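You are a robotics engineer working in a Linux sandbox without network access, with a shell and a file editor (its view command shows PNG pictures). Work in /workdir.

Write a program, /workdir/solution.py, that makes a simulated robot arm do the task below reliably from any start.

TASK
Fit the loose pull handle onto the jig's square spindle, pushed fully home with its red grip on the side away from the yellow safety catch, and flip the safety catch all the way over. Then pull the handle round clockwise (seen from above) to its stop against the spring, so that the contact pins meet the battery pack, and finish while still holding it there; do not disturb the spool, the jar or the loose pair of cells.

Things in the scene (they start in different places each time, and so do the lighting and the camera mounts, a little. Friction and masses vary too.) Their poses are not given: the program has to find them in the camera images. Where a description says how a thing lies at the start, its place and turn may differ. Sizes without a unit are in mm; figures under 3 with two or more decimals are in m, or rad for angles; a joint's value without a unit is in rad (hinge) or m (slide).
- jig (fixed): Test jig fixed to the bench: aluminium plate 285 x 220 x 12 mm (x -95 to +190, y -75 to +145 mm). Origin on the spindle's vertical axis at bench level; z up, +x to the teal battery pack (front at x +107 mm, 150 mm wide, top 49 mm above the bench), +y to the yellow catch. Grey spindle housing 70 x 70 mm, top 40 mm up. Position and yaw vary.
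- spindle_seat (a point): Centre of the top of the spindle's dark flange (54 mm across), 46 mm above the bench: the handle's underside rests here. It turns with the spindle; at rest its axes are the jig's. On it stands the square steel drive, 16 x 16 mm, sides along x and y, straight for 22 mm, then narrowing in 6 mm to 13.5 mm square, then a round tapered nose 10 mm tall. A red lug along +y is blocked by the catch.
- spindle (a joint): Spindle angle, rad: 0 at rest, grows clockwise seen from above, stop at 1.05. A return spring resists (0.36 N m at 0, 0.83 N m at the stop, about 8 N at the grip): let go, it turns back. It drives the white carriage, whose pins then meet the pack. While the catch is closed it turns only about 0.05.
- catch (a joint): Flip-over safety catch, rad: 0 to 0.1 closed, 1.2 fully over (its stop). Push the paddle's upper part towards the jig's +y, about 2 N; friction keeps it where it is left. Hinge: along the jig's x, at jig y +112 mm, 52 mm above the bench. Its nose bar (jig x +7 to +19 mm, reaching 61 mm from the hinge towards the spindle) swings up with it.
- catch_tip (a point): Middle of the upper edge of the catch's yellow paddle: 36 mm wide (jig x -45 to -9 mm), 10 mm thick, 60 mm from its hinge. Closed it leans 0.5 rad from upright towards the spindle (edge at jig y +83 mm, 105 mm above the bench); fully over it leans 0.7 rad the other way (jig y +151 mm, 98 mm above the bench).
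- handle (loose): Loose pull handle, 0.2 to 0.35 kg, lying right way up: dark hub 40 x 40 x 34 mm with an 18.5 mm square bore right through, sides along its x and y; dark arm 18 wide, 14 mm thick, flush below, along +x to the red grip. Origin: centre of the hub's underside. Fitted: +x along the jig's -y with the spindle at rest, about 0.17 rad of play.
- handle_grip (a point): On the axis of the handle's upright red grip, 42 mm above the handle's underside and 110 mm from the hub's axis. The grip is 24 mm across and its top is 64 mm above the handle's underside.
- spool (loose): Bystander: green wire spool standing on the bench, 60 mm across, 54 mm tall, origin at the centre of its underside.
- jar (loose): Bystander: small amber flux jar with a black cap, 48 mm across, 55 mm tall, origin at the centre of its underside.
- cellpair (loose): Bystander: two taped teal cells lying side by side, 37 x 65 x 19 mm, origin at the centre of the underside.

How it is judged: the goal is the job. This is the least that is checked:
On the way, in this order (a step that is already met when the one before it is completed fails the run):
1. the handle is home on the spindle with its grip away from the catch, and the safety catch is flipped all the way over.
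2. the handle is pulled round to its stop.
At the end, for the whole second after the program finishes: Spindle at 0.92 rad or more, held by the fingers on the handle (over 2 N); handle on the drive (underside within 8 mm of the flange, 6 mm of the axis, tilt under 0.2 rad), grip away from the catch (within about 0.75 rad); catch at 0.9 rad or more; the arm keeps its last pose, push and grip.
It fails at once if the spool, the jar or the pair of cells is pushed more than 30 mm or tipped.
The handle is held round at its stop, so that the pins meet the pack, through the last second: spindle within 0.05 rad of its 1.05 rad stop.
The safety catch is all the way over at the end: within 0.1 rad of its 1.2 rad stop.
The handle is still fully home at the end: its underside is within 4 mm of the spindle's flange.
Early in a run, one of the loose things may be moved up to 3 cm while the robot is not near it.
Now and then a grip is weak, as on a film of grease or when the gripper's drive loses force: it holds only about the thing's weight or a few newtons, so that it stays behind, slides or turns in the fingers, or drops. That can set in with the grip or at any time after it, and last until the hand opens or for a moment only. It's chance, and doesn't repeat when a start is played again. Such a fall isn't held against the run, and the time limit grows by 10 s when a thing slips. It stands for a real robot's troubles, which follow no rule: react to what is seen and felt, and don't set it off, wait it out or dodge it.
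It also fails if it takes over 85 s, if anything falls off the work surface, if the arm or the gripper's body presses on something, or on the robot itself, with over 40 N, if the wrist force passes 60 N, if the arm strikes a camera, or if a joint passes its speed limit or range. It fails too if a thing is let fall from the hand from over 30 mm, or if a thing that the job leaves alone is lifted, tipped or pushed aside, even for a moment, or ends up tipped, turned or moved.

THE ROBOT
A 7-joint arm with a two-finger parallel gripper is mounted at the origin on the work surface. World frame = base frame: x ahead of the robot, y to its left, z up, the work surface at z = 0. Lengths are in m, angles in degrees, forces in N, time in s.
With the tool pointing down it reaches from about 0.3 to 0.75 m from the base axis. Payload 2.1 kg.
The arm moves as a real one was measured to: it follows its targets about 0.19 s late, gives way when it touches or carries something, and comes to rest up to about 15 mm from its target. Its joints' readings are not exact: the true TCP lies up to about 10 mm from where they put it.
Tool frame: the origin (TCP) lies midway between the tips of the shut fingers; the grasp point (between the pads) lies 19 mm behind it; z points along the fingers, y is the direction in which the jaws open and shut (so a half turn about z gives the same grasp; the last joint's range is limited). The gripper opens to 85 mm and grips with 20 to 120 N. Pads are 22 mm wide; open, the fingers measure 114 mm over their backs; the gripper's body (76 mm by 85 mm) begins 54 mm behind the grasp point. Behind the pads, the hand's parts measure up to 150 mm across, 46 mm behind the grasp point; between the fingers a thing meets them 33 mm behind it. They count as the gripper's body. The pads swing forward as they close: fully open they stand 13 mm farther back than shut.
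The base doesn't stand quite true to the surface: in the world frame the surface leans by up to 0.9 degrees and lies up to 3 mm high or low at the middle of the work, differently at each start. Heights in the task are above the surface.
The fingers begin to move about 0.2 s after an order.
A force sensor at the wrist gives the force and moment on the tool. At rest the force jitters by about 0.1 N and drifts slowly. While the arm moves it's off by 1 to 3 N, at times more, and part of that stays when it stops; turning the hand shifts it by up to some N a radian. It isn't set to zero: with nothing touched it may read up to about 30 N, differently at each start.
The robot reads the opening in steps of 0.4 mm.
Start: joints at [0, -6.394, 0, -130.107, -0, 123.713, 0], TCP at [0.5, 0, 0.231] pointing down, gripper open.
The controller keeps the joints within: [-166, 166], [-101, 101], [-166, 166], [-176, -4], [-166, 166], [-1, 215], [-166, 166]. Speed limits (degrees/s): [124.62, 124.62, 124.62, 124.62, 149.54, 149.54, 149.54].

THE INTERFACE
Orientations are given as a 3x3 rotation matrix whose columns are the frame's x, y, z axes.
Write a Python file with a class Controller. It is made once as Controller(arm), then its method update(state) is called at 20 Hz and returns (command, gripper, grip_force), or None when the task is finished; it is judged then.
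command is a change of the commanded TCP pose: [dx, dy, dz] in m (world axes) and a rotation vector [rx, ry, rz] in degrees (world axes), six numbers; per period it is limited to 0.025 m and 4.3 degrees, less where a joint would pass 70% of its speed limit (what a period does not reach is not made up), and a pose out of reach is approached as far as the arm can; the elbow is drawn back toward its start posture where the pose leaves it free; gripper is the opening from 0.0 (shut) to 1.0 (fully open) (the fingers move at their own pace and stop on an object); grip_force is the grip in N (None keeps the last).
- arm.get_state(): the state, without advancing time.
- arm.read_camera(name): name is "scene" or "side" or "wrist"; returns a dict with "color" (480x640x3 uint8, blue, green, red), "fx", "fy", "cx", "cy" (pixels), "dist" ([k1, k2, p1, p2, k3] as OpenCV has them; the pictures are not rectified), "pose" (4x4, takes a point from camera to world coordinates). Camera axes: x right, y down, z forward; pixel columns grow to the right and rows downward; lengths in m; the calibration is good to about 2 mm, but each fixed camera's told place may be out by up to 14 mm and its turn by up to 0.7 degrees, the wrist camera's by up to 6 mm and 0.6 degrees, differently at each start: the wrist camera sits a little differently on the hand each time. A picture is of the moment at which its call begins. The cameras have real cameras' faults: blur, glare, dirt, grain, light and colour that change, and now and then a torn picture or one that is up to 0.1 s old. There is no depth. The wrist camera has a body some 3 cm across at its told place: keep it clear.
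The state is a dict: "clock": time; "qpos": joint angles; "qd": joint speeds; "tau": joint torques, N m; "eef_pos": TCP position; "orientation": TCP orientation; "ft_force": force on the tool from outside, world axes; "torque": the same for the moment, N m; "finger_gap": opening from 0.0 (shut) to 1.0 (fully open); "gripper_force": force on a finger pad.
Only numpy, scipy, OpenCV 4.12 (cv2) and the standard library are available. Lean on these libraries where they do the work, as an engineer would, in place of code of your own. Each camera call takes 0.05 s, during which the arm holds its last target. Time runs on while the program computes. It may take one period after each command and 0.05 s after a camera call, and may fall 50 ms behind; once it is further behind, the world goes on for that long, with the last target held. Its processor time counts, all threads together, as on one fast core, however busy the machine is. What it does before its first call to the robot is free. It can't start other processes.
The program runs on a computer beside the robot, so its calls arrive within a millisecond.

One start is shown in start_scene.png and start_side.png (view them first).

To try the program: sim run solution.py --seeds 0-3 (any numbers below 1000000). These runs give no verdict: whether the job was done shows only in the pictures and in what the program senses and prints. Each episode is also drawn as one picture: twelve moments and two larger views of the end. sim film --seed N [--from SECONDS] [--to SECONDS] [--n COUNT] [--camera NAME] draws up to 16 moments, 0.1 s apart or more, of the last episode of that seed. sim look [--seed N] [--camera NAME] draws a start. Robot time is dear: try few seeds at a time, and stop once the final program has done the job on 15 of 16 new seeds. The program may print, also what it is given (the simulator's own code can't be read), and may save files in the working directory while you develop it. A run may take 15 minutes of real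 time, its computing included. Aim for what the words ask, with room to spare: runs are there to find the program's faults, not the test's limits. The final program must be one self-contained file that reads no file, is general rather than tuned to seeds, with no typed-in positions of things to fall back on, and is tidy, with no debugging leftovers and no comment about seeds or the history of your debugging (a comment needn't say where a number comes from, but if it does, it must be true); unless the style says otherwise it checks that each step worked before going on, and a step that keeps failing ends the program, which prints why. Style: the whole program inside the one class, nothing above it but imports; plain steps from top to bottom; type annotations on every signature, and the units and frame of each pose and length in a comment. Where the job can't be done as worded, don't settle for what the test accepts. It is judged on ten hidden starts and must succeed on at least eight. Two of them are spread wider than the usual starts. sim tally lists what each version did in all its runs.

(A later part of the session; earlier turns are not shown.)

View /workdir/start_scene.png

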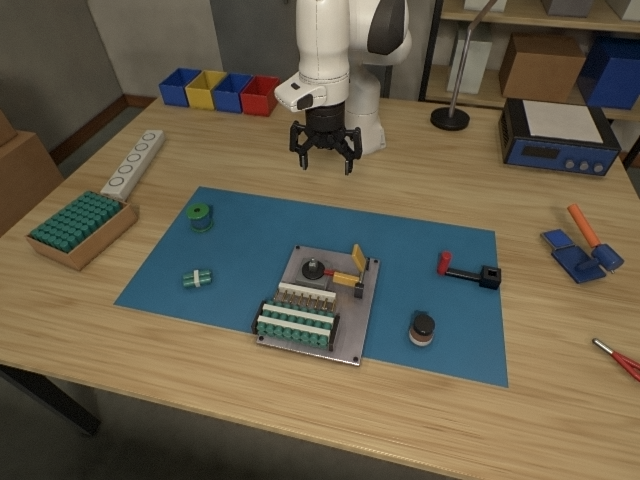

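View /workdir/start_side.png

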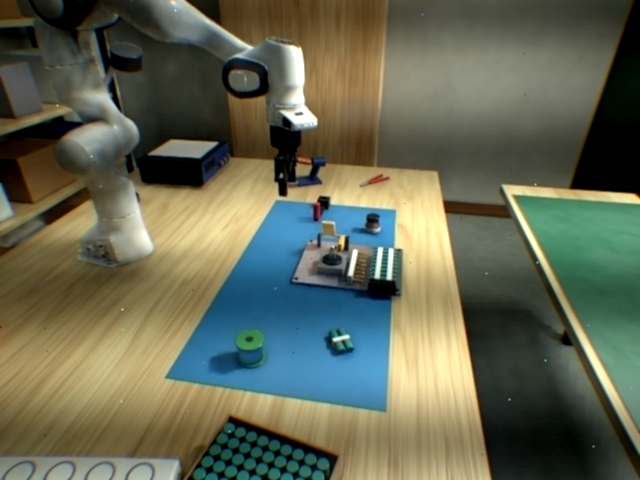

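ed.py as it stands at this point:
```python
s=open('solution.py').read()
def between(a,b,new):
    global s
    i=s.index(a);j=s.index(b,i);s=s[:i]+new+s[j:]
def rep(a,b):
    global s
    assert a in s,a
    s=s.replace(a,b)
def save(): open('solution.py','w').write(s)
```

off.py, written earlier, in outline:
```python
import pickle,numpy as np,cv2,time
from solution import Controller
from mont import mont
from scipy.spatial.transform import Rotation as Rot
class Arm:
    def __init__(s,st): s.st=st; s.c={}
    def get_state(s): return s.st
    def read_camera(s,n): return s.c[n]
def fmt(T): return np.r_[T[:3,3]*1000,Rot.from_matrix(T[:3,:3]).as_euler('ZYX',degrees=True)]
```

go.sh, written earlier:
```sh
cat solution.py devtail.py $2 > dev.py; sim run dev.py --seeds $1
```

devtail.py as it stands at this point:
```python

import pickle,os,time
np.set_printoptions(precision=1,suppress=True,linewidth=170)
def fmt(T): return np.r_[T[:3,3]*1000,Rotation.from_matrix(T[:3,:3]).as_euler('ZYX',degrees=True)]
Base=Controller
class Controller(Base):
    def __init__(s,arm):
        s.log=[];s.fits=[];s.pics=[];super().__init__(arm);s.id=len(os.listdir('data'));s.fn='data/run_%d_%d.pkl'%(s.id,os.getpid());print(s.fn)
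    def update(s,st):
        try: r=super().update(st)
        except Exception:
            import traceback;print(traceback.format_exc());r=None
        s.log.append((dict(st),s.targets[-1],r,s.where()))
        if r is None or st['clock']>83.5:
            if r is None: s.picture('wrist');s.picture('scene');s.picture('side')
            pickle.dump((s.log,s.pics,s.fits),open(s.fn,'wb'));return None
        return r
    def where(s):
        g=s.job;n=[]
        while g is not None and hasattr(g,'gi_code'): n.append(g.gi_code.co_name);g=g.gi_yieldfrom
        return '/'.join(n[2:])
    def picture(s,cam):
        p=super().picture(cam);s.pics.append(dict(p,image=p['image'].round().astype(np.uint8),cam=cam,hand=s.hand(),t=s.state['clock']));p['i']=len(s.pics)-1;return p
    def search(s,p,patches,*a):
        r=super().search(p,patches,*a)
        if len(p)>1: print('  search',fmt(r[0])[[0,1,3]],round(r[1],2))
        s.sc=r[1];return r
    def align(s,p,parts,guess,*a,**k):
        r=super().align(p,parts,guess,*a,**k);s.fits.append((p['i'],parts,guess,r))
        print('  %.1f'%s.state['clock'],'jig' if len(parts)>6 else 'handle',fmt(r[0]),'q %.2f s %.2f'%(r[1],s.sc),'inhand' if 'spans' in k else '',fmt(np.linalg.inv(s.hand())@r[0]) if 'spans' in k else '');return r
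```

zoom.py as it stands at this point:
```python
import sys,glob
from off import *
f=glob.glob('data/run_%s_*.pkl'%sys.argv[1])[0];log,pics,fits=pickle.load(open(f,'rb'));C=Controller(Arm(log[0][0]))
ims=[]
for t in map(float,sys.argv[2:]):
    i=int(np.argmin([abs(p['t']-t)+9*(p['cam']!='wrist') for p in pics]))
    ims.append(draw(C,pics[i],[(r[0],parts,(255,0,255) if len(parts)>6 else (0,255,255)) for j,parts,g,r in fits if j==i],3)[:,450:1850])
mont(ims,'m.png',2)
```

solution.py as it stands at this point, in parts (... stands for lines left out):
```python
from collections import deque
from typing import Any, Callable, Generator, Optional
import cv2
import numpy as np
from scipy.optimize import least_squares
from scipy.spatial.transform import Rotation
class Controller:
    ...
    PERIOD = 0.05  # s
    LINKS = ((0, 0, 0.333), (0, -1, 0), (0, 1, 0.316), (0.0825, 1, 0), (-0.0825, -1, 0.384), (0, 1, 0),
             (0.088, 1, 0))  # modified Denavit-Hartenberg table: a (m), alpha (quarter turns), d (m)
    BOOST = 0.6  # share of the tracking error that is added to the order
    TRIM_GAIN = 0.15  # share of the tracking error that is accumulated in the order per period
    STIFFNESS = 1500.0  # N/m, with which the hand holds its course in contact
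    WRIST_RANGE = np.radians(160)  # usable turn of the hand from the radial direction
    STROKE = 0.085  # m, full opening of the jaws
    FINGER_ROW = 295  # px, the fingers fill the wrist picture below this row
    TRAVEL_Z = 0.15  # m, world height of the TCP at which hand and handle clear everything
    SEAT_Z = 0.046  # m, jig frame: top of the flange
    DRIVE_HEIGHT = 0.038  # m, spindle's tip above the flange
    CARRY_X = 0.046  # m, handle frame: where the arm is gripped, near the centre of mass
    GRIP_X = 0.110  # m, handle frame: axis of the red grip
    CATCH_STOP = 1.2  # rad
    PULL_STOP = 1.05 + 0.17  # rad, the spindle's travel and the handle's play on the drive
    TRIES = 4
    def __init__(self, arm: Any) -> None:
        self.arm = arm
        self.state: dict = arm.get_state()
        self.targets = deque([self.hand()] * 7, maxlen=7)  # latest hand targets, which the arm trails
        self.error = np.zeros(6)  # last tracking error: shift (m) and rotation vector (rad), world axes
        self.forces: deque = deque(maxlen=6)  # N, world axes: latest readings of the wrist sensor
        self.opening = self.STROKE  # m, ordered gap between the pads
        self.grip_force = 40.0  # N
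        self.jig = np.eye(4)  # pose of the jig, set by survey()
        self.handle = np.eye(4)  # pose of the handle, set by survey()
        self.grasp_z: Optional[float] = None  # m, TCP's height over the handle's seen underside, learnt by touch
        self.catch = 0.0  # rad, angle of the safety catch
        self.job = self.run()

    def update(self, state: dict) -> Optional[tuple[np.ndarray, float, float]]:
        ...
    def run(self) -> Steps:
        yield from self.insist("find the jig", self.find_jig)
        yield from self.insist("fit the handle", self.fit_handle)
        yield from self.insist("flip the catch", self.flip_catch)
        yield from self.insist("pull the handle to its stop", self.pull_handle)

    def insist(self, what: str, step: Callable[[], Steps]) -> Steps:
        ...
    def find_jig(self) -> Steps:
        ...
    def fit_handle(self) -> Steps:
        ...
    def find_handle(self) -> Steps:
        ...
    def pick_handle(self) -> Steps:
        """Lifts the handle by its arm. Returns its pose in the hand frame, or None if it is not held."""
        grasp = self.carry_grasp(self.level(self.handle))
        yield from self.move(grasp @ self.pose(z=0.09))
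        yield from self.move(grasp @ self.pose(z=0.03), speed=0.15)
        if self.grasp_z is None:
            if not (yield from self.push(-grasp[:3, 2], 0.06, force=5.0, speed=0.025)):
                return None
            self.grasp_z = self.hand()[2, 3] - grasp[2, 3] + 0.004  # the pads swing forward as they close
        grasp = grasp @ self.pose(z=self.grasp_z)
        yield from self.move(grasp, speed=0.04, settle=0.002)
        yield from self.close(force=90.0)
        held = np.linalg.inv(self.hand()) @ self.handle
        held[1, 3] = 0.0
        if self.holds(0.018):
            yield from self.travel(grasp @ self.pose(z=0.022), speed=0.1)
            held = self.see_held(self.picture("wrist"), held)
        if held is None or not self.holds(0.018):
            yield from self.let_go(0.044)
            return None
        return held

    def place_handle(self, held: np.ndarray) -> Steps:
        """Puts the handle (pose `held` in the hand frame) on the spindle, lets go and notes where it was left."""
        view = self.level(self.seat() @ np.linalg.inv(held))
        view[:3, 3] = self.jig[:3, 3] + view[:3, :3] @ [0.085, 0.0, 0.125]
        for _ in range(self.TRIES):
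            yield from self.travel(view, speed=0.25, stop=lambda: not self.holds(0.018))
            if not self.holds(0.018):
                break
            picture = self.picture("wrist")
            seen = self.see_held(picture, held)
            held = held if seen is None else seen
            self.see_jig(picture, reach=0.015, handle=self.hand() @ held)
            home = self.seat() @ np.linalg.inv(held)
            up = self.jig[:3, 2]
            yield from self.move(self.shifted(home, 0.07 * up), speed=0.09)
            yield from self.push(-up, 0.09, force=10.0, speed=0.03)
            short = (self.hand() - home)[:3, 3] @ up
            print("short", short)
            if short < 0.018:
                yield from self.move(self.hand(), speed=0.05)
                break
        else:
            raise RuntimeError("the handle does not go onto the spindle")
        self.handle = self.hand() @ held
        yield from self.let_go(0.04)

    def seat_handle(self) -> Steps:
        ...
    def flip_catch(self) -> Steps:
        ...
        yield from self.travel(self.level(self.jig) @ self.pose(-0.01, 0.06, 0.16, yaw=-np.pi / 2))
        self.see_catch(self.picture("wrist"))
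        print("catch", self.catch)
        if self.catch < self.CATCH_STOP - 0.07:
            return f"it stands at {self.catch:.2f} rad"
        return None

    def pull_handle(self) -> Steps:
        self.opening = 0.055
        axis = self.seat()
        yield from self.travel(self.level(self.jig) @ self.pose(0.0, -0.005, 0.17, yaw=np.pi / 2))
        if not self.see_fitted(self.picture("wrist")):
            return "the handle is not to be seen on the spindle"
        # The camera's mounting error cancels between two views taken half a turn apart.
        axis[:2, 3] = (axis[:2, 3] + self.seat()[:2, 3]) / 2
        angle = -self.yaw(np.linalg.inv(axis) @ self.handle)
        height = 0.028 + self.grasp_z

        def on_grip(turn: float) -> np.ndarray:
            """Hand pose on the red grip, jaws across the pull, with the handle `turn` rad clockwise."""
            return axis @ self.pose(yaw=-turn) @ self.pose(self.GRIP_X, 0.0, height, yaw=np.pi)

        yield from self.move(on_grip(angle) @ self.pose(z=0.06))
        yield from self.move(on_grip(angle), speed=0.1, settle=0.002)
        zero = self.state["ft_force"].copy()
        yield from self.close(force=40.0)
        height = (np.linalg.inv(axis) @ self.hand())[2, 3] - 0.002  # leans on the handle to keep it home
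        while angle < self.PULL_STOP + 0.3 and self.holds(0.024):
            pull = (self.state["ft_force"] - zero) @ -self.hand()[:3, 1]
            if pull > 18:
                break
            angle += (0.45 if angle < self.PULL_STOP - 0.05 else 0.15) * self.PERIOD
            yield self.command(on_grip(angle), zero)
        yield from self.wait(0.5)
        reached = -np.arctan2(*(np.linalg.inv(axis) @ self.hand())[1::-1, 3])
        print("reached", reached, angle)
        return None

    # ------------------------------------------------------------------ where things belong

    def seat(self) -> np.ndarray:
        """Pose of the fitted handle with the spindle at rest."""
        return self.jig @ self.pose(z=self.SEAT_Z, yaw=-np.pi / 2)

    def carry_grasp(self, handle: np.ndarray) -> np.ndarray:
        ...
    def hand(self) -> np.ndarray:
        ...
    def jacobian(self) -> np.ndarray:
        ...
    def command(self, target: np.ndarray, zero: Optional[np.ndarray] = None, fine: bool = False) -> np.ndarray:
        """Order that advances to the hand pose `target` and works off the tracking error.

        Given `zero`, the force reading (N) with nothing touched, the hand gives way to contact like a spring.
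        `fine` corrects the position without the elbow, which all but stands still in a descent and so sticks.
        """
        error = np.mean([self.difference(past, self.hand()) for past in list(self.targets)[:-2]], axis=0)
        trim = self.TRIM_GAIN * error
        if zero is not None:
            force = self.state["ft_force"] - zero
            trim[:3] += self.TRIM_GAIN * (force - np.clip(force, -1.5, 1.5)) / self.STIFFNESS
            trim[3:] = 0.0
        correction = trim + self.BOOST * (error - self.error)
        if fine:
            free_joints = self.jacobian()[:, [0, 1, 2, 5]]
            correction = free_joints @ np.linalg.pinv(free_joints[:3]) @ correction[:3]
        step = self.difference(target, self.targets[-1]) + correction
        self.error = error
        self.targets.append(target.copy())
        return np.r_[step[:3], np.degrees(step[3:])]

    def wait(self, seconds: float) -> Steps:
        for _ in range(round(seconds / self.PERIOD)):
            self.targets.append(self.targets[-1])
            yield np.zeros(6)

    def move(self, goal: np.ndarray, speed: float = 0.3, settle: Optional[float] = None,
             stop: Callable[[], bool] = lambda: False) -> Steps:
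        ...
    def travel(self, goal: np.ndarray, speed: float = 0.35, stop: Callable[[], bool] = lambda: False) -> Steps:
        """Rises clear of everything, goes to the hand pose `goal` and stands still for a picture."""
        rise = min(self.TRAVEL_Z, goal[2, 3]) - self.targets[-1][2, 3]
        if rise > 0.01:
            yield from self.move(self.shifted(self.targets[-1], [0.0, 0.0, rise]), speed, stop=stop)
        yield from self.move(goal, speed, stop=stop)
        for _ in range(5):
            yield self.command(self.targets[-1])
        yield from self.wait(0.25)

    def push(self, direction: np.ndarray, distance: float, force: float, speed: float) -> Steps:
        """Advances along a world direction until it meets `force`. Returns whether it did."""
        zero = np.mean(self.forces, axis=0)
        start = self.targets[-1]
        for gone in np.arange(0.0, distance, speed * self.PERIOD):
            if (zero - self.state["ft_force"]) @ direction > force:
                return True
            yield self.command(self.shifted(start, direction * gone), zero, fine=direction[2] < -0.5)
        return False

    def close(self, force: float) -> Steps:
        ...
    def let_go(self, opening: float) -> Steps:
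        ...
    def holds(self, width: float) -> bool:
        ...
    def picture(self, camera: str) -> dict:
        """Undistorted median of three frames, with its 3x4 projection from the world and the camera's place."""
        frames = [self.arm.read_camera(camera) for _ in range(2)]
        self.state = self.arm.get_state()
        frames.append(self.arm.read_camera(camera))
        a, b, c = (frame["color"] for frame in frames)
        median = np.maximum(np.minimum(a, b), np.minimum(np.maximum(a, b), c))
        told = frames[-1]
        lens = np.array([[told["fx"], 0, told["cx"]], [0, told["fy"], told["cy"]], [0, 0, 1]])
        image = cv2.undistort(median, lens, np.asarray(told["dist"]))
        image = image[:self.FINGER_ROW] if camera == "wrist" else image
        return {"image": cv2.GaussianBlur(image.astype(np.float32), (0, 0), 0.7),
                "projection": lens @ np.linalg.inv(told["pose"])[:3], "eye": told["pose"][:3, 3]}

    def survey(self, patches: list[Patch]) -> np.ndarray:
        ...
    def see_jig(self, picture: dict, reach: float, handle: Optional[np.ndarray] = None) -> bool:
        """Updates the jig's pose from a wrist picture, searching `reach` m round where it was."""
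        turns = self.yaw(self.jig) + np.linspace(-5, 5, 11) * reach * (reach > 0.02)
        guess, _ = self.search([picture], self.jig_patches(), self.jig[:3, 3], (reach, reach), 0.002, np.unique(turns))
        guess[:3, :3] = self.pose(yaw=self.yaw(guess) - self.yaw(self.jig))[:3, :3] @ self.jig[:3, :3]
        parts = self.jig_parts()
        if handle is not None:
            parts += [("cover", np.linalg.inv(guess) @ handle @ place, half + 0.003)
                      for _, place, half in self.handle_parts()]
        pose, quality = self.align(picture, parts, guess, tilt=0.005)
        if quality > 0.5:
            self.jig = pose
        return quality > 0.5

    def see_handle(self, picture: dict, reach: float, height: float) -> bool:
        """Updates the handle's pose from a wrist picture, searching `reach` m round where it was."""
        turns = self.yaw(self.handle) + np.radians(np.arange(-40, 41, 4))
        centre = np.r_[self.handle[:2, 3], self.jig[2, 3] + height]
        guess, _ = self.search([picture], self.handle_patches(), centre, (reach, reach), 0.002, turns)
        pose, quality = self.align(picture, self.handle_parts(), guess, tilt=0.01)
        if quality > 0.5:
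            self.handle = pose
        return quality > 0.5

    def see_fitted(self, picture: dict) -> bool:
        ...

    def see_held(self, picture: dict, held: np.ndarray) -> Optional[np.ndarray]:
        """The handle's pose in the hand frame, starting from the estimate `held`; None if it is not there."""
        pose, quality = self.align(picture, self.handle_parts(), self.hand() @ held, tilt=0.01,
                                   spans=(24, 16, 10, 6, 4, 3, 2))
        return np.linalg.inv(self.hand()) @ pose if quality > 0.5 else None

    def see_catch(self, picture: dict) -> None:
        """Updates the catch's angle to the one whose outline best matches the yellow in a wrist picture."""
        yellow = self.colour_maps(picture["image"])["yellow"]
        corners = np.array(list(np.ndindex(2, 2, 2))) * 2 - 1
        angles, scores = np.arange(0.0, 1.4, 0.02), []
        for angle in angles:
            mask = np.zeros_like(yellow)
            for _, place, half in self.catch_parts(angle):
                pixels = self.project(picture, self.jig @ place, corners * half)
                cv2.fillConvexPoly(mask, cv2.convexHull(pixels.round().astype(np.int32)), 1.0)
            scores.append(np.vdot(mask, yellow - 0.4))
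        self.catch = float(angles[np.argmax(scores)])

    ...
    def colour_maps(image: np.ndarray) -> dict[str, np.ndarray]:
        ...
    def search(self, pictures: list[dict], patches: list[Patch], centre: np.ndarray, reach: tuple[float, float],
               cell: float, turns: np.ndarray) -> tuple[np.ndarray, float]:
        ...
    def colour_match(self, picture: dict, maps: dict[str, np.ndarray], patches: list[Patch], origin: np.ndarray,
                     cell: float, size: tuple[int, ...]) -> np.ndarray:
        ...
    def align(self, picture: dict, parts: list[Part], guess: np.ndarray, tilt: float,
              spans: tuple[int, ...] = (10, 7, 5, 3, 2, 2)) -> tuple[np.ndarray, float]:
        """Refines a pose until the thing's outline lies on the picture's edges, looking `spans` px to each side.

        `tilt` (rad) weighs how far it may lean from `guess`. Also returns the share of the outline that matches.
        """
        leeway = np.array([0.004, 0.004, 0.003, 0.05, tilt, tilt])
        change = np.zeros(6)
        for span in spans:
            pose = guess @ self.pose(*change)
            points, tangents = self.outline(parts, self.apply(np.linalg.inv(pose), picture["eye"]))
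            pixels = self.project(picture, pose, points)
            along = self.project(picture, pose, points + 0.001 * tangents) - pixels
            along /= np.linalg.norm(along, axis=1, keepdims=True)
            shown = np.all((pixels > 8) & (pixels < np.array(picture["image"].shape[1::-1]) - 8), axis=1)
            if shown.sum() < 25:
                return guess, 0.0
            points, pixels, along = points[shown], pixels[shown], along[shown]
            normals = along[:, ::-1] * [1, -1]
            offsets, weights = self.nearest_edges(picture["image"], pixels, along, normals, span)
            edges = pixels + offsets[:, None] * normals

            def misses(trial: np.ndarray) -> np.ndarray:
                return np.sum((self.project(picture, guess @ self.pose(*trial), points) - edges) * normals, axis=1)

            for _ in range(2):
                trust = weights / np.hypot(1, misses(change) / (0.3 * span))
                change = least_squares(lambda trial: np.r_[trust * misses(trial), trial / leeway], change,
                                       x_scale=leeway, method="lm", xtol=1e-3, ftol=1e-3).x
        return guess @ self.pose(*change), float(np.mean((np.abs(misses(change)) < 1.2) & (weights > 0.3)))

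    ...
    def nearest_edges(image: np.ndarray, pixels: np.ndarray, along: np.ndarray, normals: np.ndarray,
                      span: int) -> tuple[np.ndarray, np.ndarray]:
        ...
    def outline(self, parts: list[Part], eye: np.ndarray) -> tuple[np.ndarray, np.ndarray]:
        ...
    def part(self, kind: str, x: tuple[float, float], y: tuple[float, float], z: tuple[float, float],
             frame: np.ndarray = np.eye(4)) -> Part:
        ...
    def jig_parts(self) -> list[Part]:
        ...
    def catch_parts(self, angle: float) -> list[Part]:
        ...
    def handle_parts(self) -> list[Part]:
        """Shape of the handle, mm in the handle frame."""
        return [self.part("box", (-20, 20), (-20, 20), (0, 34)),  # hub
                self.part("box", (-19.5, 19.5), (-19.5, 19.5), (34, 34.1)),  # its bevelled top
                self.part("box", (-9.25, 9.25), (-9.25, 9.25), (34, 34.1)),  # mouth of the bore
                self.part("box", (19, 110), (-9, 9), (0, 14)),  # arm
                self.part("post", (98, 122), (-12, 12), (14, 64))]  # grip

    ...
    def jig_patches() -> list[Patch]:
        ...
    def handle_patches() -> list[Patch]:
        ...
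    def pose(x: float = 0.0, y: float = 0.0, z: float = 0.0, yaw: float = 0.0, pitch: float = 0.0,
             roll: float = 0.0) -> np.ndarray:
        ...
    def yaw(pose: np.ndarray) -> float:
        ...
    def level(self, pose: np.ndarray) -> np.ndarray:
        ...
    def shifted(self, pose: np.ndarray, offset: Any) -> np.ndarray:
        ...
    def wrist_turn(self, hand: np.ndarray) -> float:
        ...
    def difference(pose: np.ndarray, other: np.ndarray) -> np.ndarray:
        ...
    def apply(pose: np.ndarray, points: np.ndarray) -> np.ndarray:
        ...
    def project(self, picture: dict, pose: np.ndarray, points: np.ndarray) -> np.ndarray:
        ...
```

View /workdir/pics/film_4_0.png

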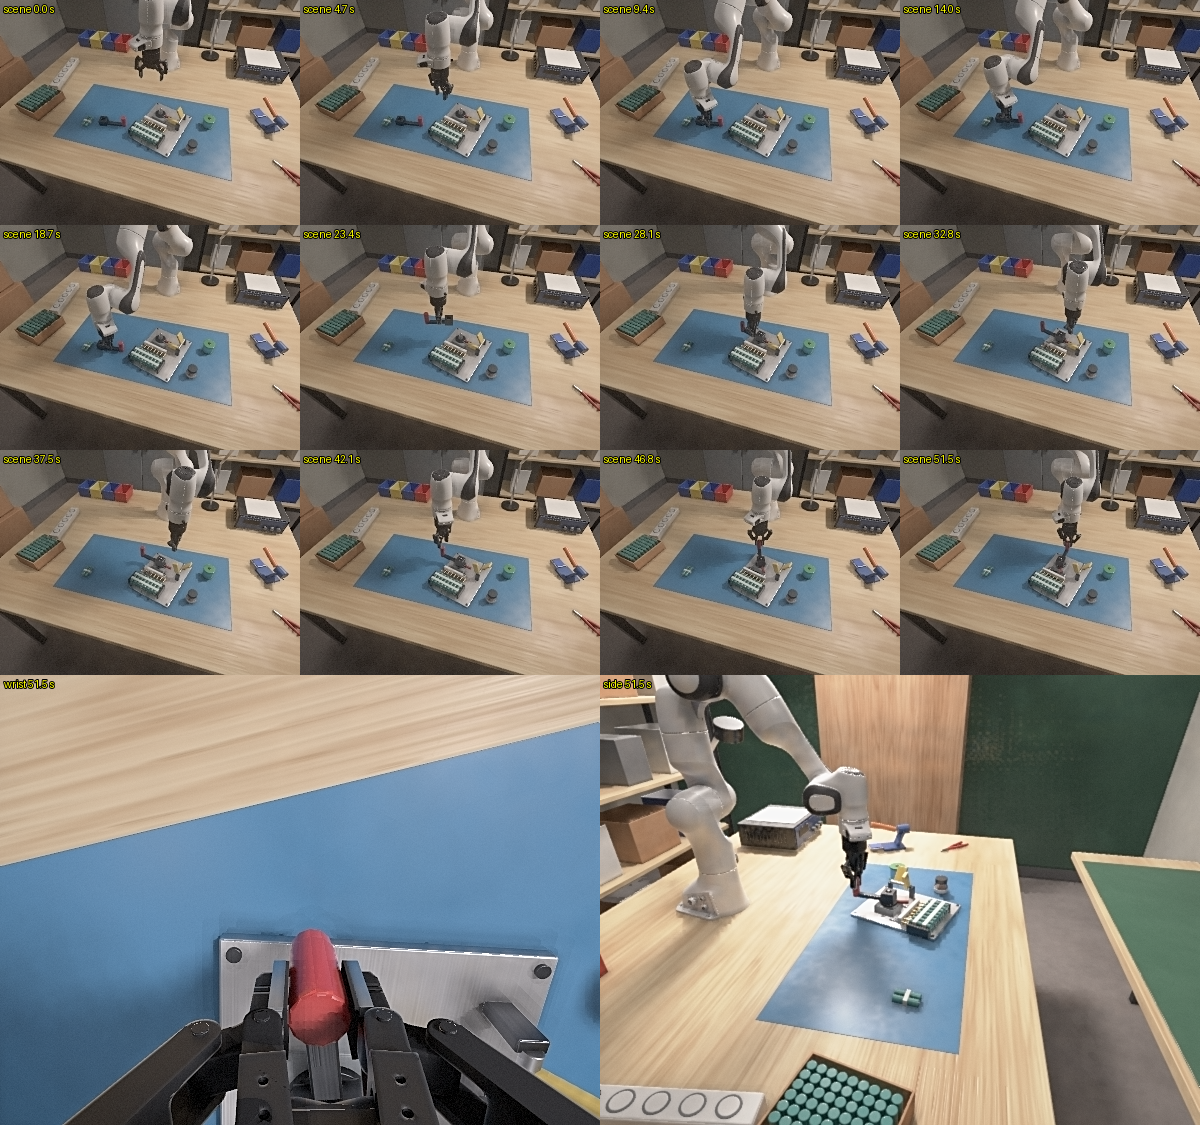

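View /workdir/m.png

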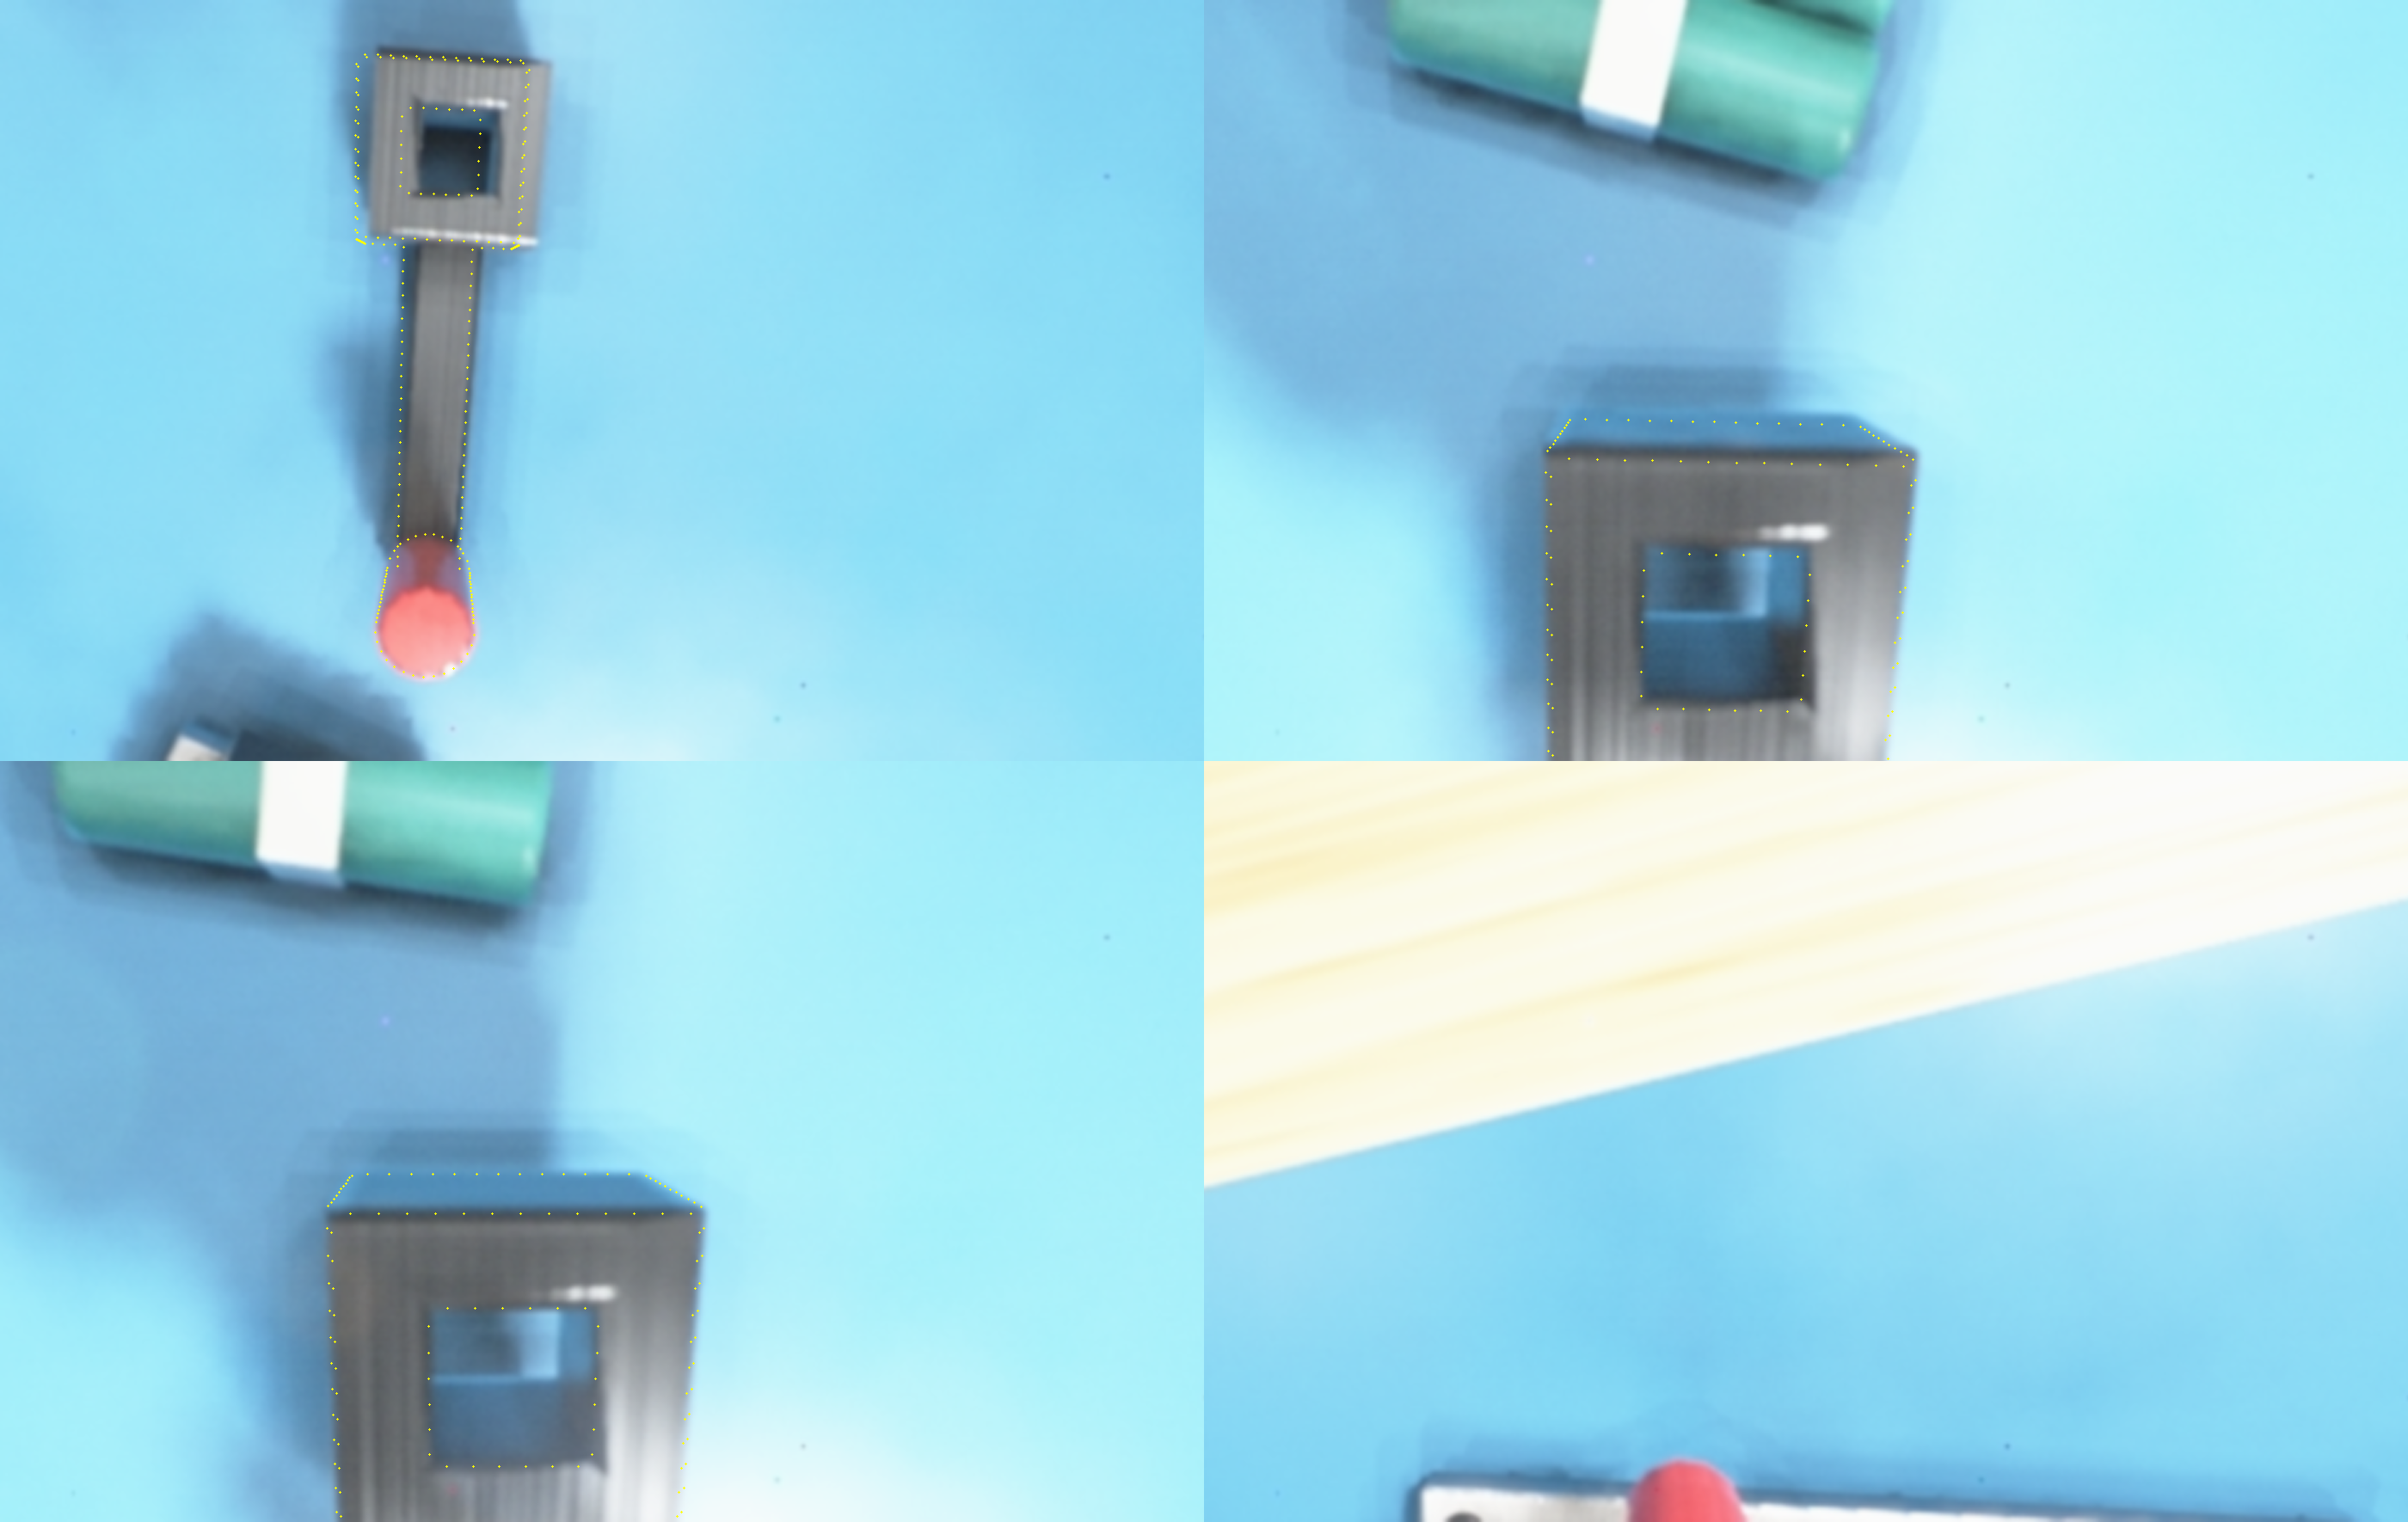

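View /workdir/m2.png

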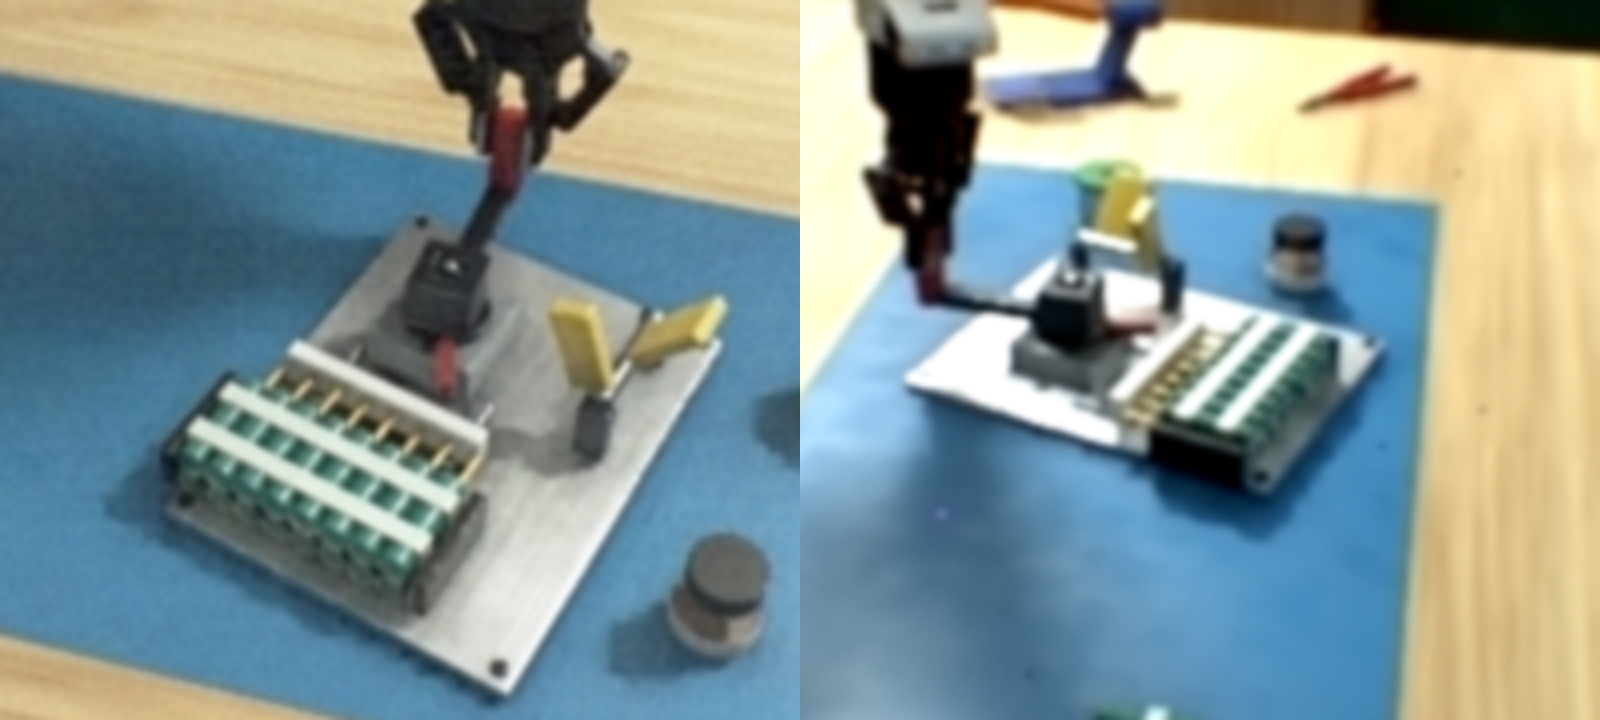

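```bash
cd /workdir; python3 - <<'E'
from ed import *
rep("        self.forces: deque","        self.lead = np.zeros(6)  # by how much the order differs from the target, in the same form\n        self.forces: deque")
rep("        self.error = error\n","        self.error, self.lead = error, self.lead + correction\n")
rep("    def wait(self",'''    def relax(self) -> Steps:
        """Orders the hand to be where it is, which takes the load off whatever it presses on."""
        step = self.difference(self.hand(), self.targets[-1]) - self.lead
        self.targets.extend([self.hand()] * len(self.targets))
        self.error, self.lead = np.zeros(6), np.zeros(6)
        for _ in range(3):
            yield np.r_[step[:3], np.degrees(step[3:])] / 3

    def wait(self''')
between("            if (zero - self.state[\"ft_force\"]) @ direction > force:","            yield self.command(self.shifted(start",'''            if (zero - self.state["ft_force"]) @ direction > force:
                yield from self.relax()
                return True
''')
rep('''                yield from self.move(self.hand(), speed=0.05)
''','')
rep('''        yield from self.wait(0.25)
''','''        for _ in range(14):
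            yield from self.wait(self.PERIOD)
            if np.abs(self.state["qd"]).max() < 0.6:
                break
''')
rep('''        frames = [self.arm.read_camera(camera) for _ in range(2)]
        self.state = self.arm.get_state()
        frames.append(self.arm.read_camera(camera))
''','''        frames = [self.arm.read_camera(camera)]
        self.state = self.arm.get_state()
        frames += [self.arm.read_camera(camera) for _ in range(2)]
''')
rep("told = frames[-1]","told = frames[1]")
between("        if self.holds(0.018):\n            yield from self.travel(grasp","    def place_handle",'''        if self.holds(0.018):
            yield from self.travel(grasp @ self.pose(z=0.02), speed=0.1)
            held = self.see_held(self.picture("wrist"), held)
            if held is not None and self.holds(0.018):
                return held
            yield from self.move(grasp, speed=0.05)
        yield from self.let_go(0.044)
        return None

''')
between("        zero = self.state[\"ft_force\"].copy()\n        yield from self.close(force=40.0)","    # ------------------------------------------------------------------ where",'''        zero, twist = np.mean(self.forces, axis=0), self.state["torque"][2]
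        yield from self.close(force=60.0)
        height = (np.linalg.inv(axis) @ self.hand())[2, 3] - 0.001  # leans on the handle to keep it home

        def resistance() -> float:
            """Moment (N m) about the spindle with which the handle resists the pull."""
            lever = (self.hand() - axis)[:3, 3]
            return np.cross(lever, np.mean(list(self.forces)[-3:], axis=0) - zero)[2] + self.state["torque"][2] - twist

        while angle < self.PULL_STOP - 0.05 and self.holds(0.024) and resistance() < 2.5:
            angle += 0.45 * self.PERIOD
            yield self.command(on_grip(angle), zero)
        spring = resistance()
        while angle < self.PULL_STOP + 0.45 and self.holds(0.024) and resistance() < min(spring + 0.9, 2.5):
            angle += 0.2 * self.PERIOD
            yield self.command(on_grip(angle), zero)
        yield from self.wait(0.6)
        reached = -np.arctan2(*(np.linalg.inv(axis) @ self.hand())[1::-1, 3])
        print("reached", reached, angle, spring, resistance())
        if not self.holds(0.024):
            fault = "the grip gave way"
        elif reached < self.PULL_STOP or resistance() < spring + 0.5:
            fault = f"no stop is felt with the handle at {reached:.2f} rad"
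        else:
            return None
        while angle > 0.1 and self.state["finger_gap"] * self.STROKE > 0.012:  # lets the spring back gently
            angle -= 0.7 * self.PERIOD
            yield self.command(on_grip(angle), zero)
        yield from self.relax()
        yield from self.let_go(0.055)
        return fault

''')
rep("return axis @ self.pose(yaw=-turn) @ self.pose(self.GRIP_X, 0.0, height, yaw=np.pi)","""overrun = max(0.0, turn - self.PULL_STOP - 0.15)  # presses on the stop without twisting the grip
            return axis @ self.pose(yaw=-turn) @ self.pose(self.GRIP_X, 0.0, height, yaw=np.pi + overrun)""")
rep("""        axis = self.seat()
        yield from self.travel(self.level(self.jig) @ self.pose(0.0, -0.005""","""        yield from self.travel(self.level(self.jig) @ self.pose(0.0, -0.005""")
rep("        axis[:2, 3] = (axis[:2, 3] + self.seat()[:2, 3]) / 2","        axis = self.seat()\n        axis[:2, 3] = (axis[:2, 3] + seat[:2, 3]) / 2")
rep("def pull_handle(self) -> Steps:","def pull_handle(self, seat: np.ndarray) -> Steps:")
rep('''        yield from self.insist("pull the handle to its stop", self.pull_handle)''','''        seat = self.seat()
        yield from self.insist("pull the handle to its stop", lambda: self.pull_handle(seat))''')
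rep("(-19.5, 19.5), (-19.5, 19.5), (34, 34.1)),  # its bevelled top","(-20, 20), (-20, 20), (34, 34.1)),  # its top")
rep("(-9.25, 9.25), (-9.25, 9.25), (34, 34.1)),  # mouth of the bore","(-9.5, 9.5), (-9.5, 9.5), (34, 34.1)),  # bevelled mouth of the bore")
rep("""        pose, quality = self.align(picture, self.handle_parts(), guess, tilt=0.01)
""","""        pose, quality = self.align_handle(picture, guess, spans=(10, 7, 5, 3, 2))
""")
between("        pose, quality = self.align(picture, self.handle_parts(), self.hand() @ held","        return np.linalg.inv(self.hand()) @ pose",'''        pose, quality = self.align_handle(picture, self.hand() @ held, spans=(20, 14, 9, 6, 4, 3))
''')
rep("    def see_catch(",'''    def align_handle(self, picture: dict, guess: np.ndarray, spans: tuple[int, ...]) -> tuple[np.ndarray, float]:
        """Best of several alignments started round `guess`, because shadows can hold a single one fast."""
        nudges = [(0.0, 0.0), (0.004, 0.0), (-0.004, 0.0), (0.0, 0.005), (0.0, -0.005)]  # m, of the hub
        starts = [guess @ self.pose(x, y, yaw=-y / self.GRIP_X) for x, y in nudges]
        return max((self.align(picture, self.handle_parts(), start, 0.01, spans) for start in starts),
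                   key=lambda fit: fit[1])

    def see_catch(''')
rep("""        return guess @ self.pose(*change), float(np.mean((np.abs(misses(change)) < 1.2) & (weights > 0.3)))""","""        closeness = np.exp(-0.5 * (misses(change) / (0.6 * spans[-1])) ** 2)
        return guess @ self.pose(*change), float(np.mean(closeness * np.minimum(weights / 0.5, 1)))""")
rep("quality > 0.5","quality > self.GOOD_FIT")
rep("    TRIES = 4","    GOOD_FIT = 0.45  # share of a thing's outline that has to lie on edges in the picture\n    TRIES = 4")
save()
d=open('devtail.py').read()
d=d[:d.index("    def align(")]+'''    def note(s,p,parts,guess,r,held):
        s.fits.append((p['i'],parts,guess,r))
        print('  %.1f'%s.state['clock'],'jig' if len(parts)>6 else 'handle',fmt(r[0]),'q %.2f s %.2f'%(r[1],s.sc),fmt(np.linalg.inv(s.hand())@r[0]) if held else '');return r
    def align(s,p,parts,guess,*a,**k):
        r=super().align(p,parts,guess,*a,**k)
        return s.note(p,parts,guess,r,0) if len(parts)>6 else r
    def align_handle(s,p,guess,spans):
        return s.note(p,s.handle_parts(),guess,super().align_handle(p,guess,spans),spans[0]>15)
'''
open('devtail.py','w').write(d)
E
cat > refit.py <<'E'
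import sys,glob
from off import *
for n in sys.argv[1:]:
    log,pics,fits=pickle.load(open(glob.glob('data/run_%s_*.pkl'%n)[0],'rb'));C=Controller(Arm(log[0][0]))
    for i,parts,g,r in fits:
        p=dict(pics[i],image=pics[i]['image'].astype(np.float32));held=np.linalg.norm((p['hand']-g)[:3,3])<.06;t=time.process_time()
        if len(parts)>6: continue
        T,q=C.align_handle(p,g,(20,14,9,6,4,3) if held else (10,7,5,3,2))
        print(n,'%.1f'%p['t'],fmt(np.linalg.inv(p['hand'])@T if held else T),'q %.2f (was %.2f)'%(q,r[1]),'%.2f'%(time.process_time()-t))
E
python3 refit.py 1 2 3
```

```text
1 7.3 [ 639.  -236.3   10.2   96.6    0.2   -0.7] q 0.79 (was 0.77) 0.50
1 15.3 [-41.5   1.5   0.    0.1  -0.5  -1. ] q 0.80 (was 0.68) 0.51
1 19.5 [-42.1   1.8   0.8  -0.3   0.   -0.9] q 0.75 (was 0.60) 0.43
1 25.9 [ 535.7   70.3   56.4 -105.5    0.4   -0.5] q 0.48 (was 0.36) 0.45
1 26.8 [ 536.5   72.9   57.3 -105.5    0.4   -0.1] q 0.53 (was 0.35) 0.48
1 29.2 [ 358.2  338.2   -0.5 -100.1    0.    -0.1] q 0.14 (was 0.19) 0.51
1 30.2 [360.4 336.8  -0.1 -89.8  -0.    0.4] q 0.22 (was 0.18) 0.49
1 31.4 [358.8 404.2   1.7 -89.4  -0.1   0.9] q 0.32 (was 0.12) 0.45
1 35.3 [520.9   9.1  -5.2  80.5  -0.    0.5] q 0.41 (was 0.33) 0.37
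1 36.3 [521.3   6.4  -2.5  81.4   0.5   0.1] q 0.40 (was 0.31) 0.38
1 37.4 [519.6   4.3  -1.9  79.6  -0.1   0.1] q 0.39 (was 0.28) 0.42
1 41.6 [517.6  43.4   6.2 -91.3  -0.4   0.3] q 0.35 (was 0.25) 0.40
1 42.6 [524.   42.3   6.6 -94.7  -0.2   0.3] q 0.36 (was 0.30) 0.44
2 7.0 [ 639.6 -236.1   10.9   96.7    0.5   -0.7] q 0.79 (was 0.73) 0.40
2 13.1 [-36.1   1.5   3.7   0.5  -0.2  -1.1] q 0.78 (was 0.66) 0.44
2 17.3 [-36.2   1.7   4.7   0.8   0.6  -0.9] q 0.80 (was 0.64) 0.45
2 21.2 [-36.8   1.6   4.6   2.3   1.   -1.1] q 0.71 (was 0.55) 0.50
2 27.0 [ 531.3   55.9   55.3 -106.6   -0.3    0.4] q 0.77 (was 0.76) 0.42
2 37.7 [ 539.3   62.4   58.4 -111.5    0.2   -0.5] q 0.52 (was 0.40) 0.50
2 38.5 [ 539.6   62.2   58.  -111.6    0.2   -0.5] q 0.50 (was 0.38) 0.50
2 39.3 [ 538.7   62.6   58.2 -111.1    0.1   -0.4] q 0.46 (was 0.38) 0.49
2 40.1 [ 539.6   62.3   58.  -111.5    0.2   -0.5] q 0.52 (was 0.41) 0.49
3 7.0 [ 639.2 -236.6   10.8   96.7    0.6   -0.7] q 0.81 (was 0.57) 0.50
3 13.7 [-43.2   3.2   2.3  -1.2  -0.3  -0.3] q 0.81 (was 0.46) 0.58
3 15.8 [ 630.2 -231.6    7.9   92.3   -0.2   -0.4] q 0.74 (was 0.80) 0.50
3 20.1 [-43.2   2.3   3.5  -0.   -0.5  -0.3] q 0.79 (was 0.53) 0.58
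3 24.4 [-43.8   2.4   4.3  -0.2   0.2  -0.2] q 0.78 (was 0.57) 0.59
3 30.7 [ 532.    55.2   55.4 -106.6   -0.4    0.3] q 0.76 (was 0.76) 0.51
3 40.8 [ 532.9   64.1   58.4 -106.3   -0.2    0.8] q 0.81 (was 0.80) 0.48
```

```bash
cd /workdir; python3 - <<'E'
from ed import *
between("        nudges = [(0.0","    def see_catch",'''        best = guess, 0.0
        for x, y in ((0.0, 0.0), (0.0, 0.005), (0.0, -0.005), (0.004, 0.0), (-0.004, 0.0)):  # m, shift of the hub
            start = guess @ self.pose(x, y, yaw=-y / self.GRIP_X)
            best = max(best, self.align(picture, self.handle_parts(), start, 0.01, spans), key=lambda fit: fit[1])
            if best[1] > 0.75:
                break
        return best

''')
rep("GOOD_FIT = 0.45","GOOD_FIT = 0.5")
save()
E
sh go.sh 1-4
```

```text
seed 1: ran (40.36 s, 1.71 s of it while the program computed)
  peaks (forces smoothed over 0.04 s; joint_speed as a share of its limit): {'wrist_N': 15.59, 'joint_speed': 0.58}
  printed:
    data/run_4_14287.pkl
      search [474. 136.  10.] 0.49
      search [ 588. -266.  -90.] 0.73
      3.2 jig [468.5 131.7   6.8  15.2  -1.   -0.4] q 0.69 s 0.85 
      6.0 handle [ 626.  -285.6    6.2 -111.9    0.2   -0.1] q 0.32 s 0.63 
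      6.0 handle [ 575.8 -270.8   28.9  -82.2    0.2   -0. ] q 0.33 s 0.58 
      6.0 handle [ 622.  -269.5   54.1 -106.9    0.3   -0.2] q 0.26 s 0.57 
      search [ 618. -272.  -90.] 0.68
      8.2 handle [ 578.1 -301.7    3.6  -83.2   -0.1   -0.9] q 0.78 s 0.76 
      13.7 handle [ 575.3 -303.8   23.5  -81.3   -2.4   -1.1] q 0.59 s 0.76 [-45.5  -5.   -9.    2.   -2.5  -1.3]
      17.5 handle [471.4  85.1 129.7 -77.5  -5.6  -1.1] q 0.82 s 0.76 [-46.   -4.   -1.8  -0.5  -4.9  -1. ]
      17.5 jig [468.1 132.    5.8  15.2  -1.   -0.5] q 0.67 s 0.49 
    short 0.003074376822607098
      23.7 jig [468.7 130.6   5.   15.2  -0.9  -0.5] q 0.71 s 0.48 
      23.7 handle [468.3 131.4  51.7 -72.5  -1.   -0. ] q 0.79 s 0.65 
    height 0.0007676397938050361
    catch 1.24
      34.5 jig [485.9 103.2   7.2  15.4  -1.1  -0.3] q 0.41 s 0.40 
      34.5 handle [465.3 138.8  52.6 -66.4  -0.1   1.2] q 0.43 s 0.61 
    34.5 s: could not pull the handle to its stop: the handle is not to be seen on the spindle.
      35.9 jig [485.9 103.2   7.3  15.4  -1.2  -0.3] q 0.40 s 0.39 
      35.9 handle [474.7 139.2  37.  -71.6  -0.8   0.2] q 0.53 s 0.63 
    35.9 s: could not pull the handle to its stop: the handle is not to be seen on the spindle.
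      37.3 jig [486.  103.1   7.3  15.4  -1.1  -0.3] q 0.41 s 0.40 
      37.3 handle [474.8 139.3  36.8 -71.7  -0.6   0.2] q 0.53 s 0.62 
    37.3 s: could not pull the handle to its stop: the handle is not to be seen on the spindle.
      38.3 jig [486.  103.2   7.2  15.4  -1.2  -0.3] q 0.41 s 0.40 
      38.3 handle [474.1 139.   36.5 -71.1  -0.6   0.4] q 0.50 s 0.62 
    38.3 s: could not pull the handle to its stop: the handle is not to be seen on the spindle.
    Stopped: could not pull the handle to its stop in 4 tries.
seed 2: ran (40.78 s, 1.02 s of it while the program computed)
  peaks (forces smoothed over 0.04 s; joint_speed as a share of its limit): {'wrist_N': 21.35, 'joint_speed': 0.53}
  printed:
    data/run_4_14289.pkl
      search [450. -86. -10.] 0.62
      search [ 552. -266. -180.] 0.67
      3.3 jig [ 445.3 -109.4    1.6  -14.5   -1.3   -0. ] q 0.62 s 0.78 
      5.8 handle [ 541.3 -270.6   -0.5 -169.1   -0.1    0.6] q 0.68 s 0.78 
      11.6 handle [ 539.1 -268.8   26.4 -169.     0.4   -0. ] q 0.85 s 0.78 [-46.2   0.2   2.    0.4   0.5   0.1]
      14.2 handle [ 433.1 -146.3  132.2 -103.7    1.4    0.5] q 0.84 s 0.78 [-46.6   0.2   3.9   0.5   1.5   0.2]
      14.2 jig [ 444.3 -108.7    1.4  -14.6   -2.    -0. ] q 0.59 s 0.54 
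    short 0.004979465842193266
      20.0 jig [ 444.7 -109.9    0.5  -14.5   -2.1    0.1] q 0.60 s 0.57 
      20.0 handle [ 441.7 -109.8   45.6 -104.5    0.2    0.7] q 0.73 s 0.79 
    height -0.0008239186709094425
    catch 1.22
      30.6 jig [444.2 -96.7   1.8 -14.7  -2.    0.1] q 0.70 s 0.41 
      30.6 handle [ 441.2  -96.9   49.4 -104.2   -0.     0.1] q 0.68 s 0.71 
    reached 1.3916753492201805 1.5535530921926395 0.9215426497247209 2.141316586149571
    Done: the handle is held at its stop.
seed 3: ran (43.79 s, 0.49 s of it while the program computed)
  peaks (forces smoothed over 0.04 s; joint_speed as a share of its limit): {'wrist_N': 19.28, 'joint_speed': 0.6}
  printed:
    data/run_4_14291.pkl
      search [582. -62.   0.] 0.65
      search [ 588. -278.  170.] 0.73
      3.2 jig [580.1 -67.4   6.8   2.5  -1.7  -0.5] q 0.65 s 0.78 
      5.3 handle [ 585.5 -305.5    7.2  171.9    0.3    1.5] q 0.82 s 0.93 
      14.1 handle [ 585.1 -305.5   30.4  172.7    0.5    0.8] q 0.88 s 0.93 [-45.1   0.3   3.9   0.6   0.6   1. ]
      17.5 handle [ 579.5 -107.3  137.4  -86.9    1.9    0.7] q 0.80 s 0.93 [-46.   -0.    5.5   0.3   2.    0.6]
      17.5 jig [580.  -67.5   5.6   2.5  -2.1  -0.7] q 0.66 s 0.47 
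    short 0.0038469600038079574
      23.4 jig [579.9 -68.6   5.1   2.3  -2.   -0.8] q 0.71 s 0.46 
      23.4 handle [577.7 -67.7  50.9 -87.7  -0.7   0.9] q 0.83 s 0.78 
    height -0.00015918979476744685
    catch 1.2
      33.5 jig [581.  -59.4   6.8   2.7  -2.3  -0.6] q 0.62 s 0.44 
      33.5 handle [578.7 -65.6  52.6 -87.9  -0.8   1.6] q 0.82 s 0.77 
    reached 1.400046329921321 1.5701667342504393 0.7814755392365511 1.7131721798760797
    Done: the handle is held at its stop.
seed 4: ran (39.06 s, 0.46 s of it while the program computed)
  peaks (forces smoothed over 0.04 s; joint_speed as a share of its limit): {'wrist_N': 21.25, 'joint_speed': 0.55}
  printed:
    data/run_4_14288.pkl
      search [486.  -8. -20.] 0.45
      search [ 516. -176.  -80.] 0.7
      3.5 jig [507.3  -8.7   4.6 -14.3  -0.6  -0.4] q 0.68 s 0.90 
      5.5 handle [ 528.2 -189.8    3.4  -67.2   -0.    -0.3] q 0.77 s 0.89 
      10.8 handle [ 529.8 -188.2   27.1  -66.7   -3.9    0.1] q 0.92 s 0.89 [-48.1  -0.   -7.6   0.5  -3.9   0.1]
      13.1 handle [ 488.9  -47.9  122.6 -105.1   -4.7   -0.2] q 0.91 s 0.89 [-47.9  -0.3  -7.7   0.4  -4.4  -0.3]
      13.1 jig [506.7  -8.    4.4 -14.6  -0.7  -0.6] q 0.64 s 0.51 
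    short 0.0011363955189995735
      19.1 jig [506.4  -9.6   3.5 -14.5  -1.   -0.8] q 0.61 s 0.57 
      19.1 handle [ 506.1   -8.5   49.4 -105.1    0.7    0.1] q 0.87 s 0.92 
    height -9.20933228061166e-05
    catch 1.2
      29.0 jig [507.8  -7.2   5.1 -14.5  -1.5  -0.5] q 0.64 s 0.55 
      29.0 handle [ 507.    -7.7   50.5 -105.    -0.2    0.6] q 0.85 s 0.87 
    reached 1.423546001373142 1.589171914311764 0.702016297795542 1.7106491441456453
    Done: the handle is held at its stop.
seed 1 drawn, picture: /workdir/pics/film_8_1.png
seed 2 drawn, picture: /workdir/pics/film_8_2.png
seed 3 drawn, picture: /workdir/pics/film_8_3.png
seed 4 drawn, picture: /workdir/pics/film_8_4.png
4 run
```

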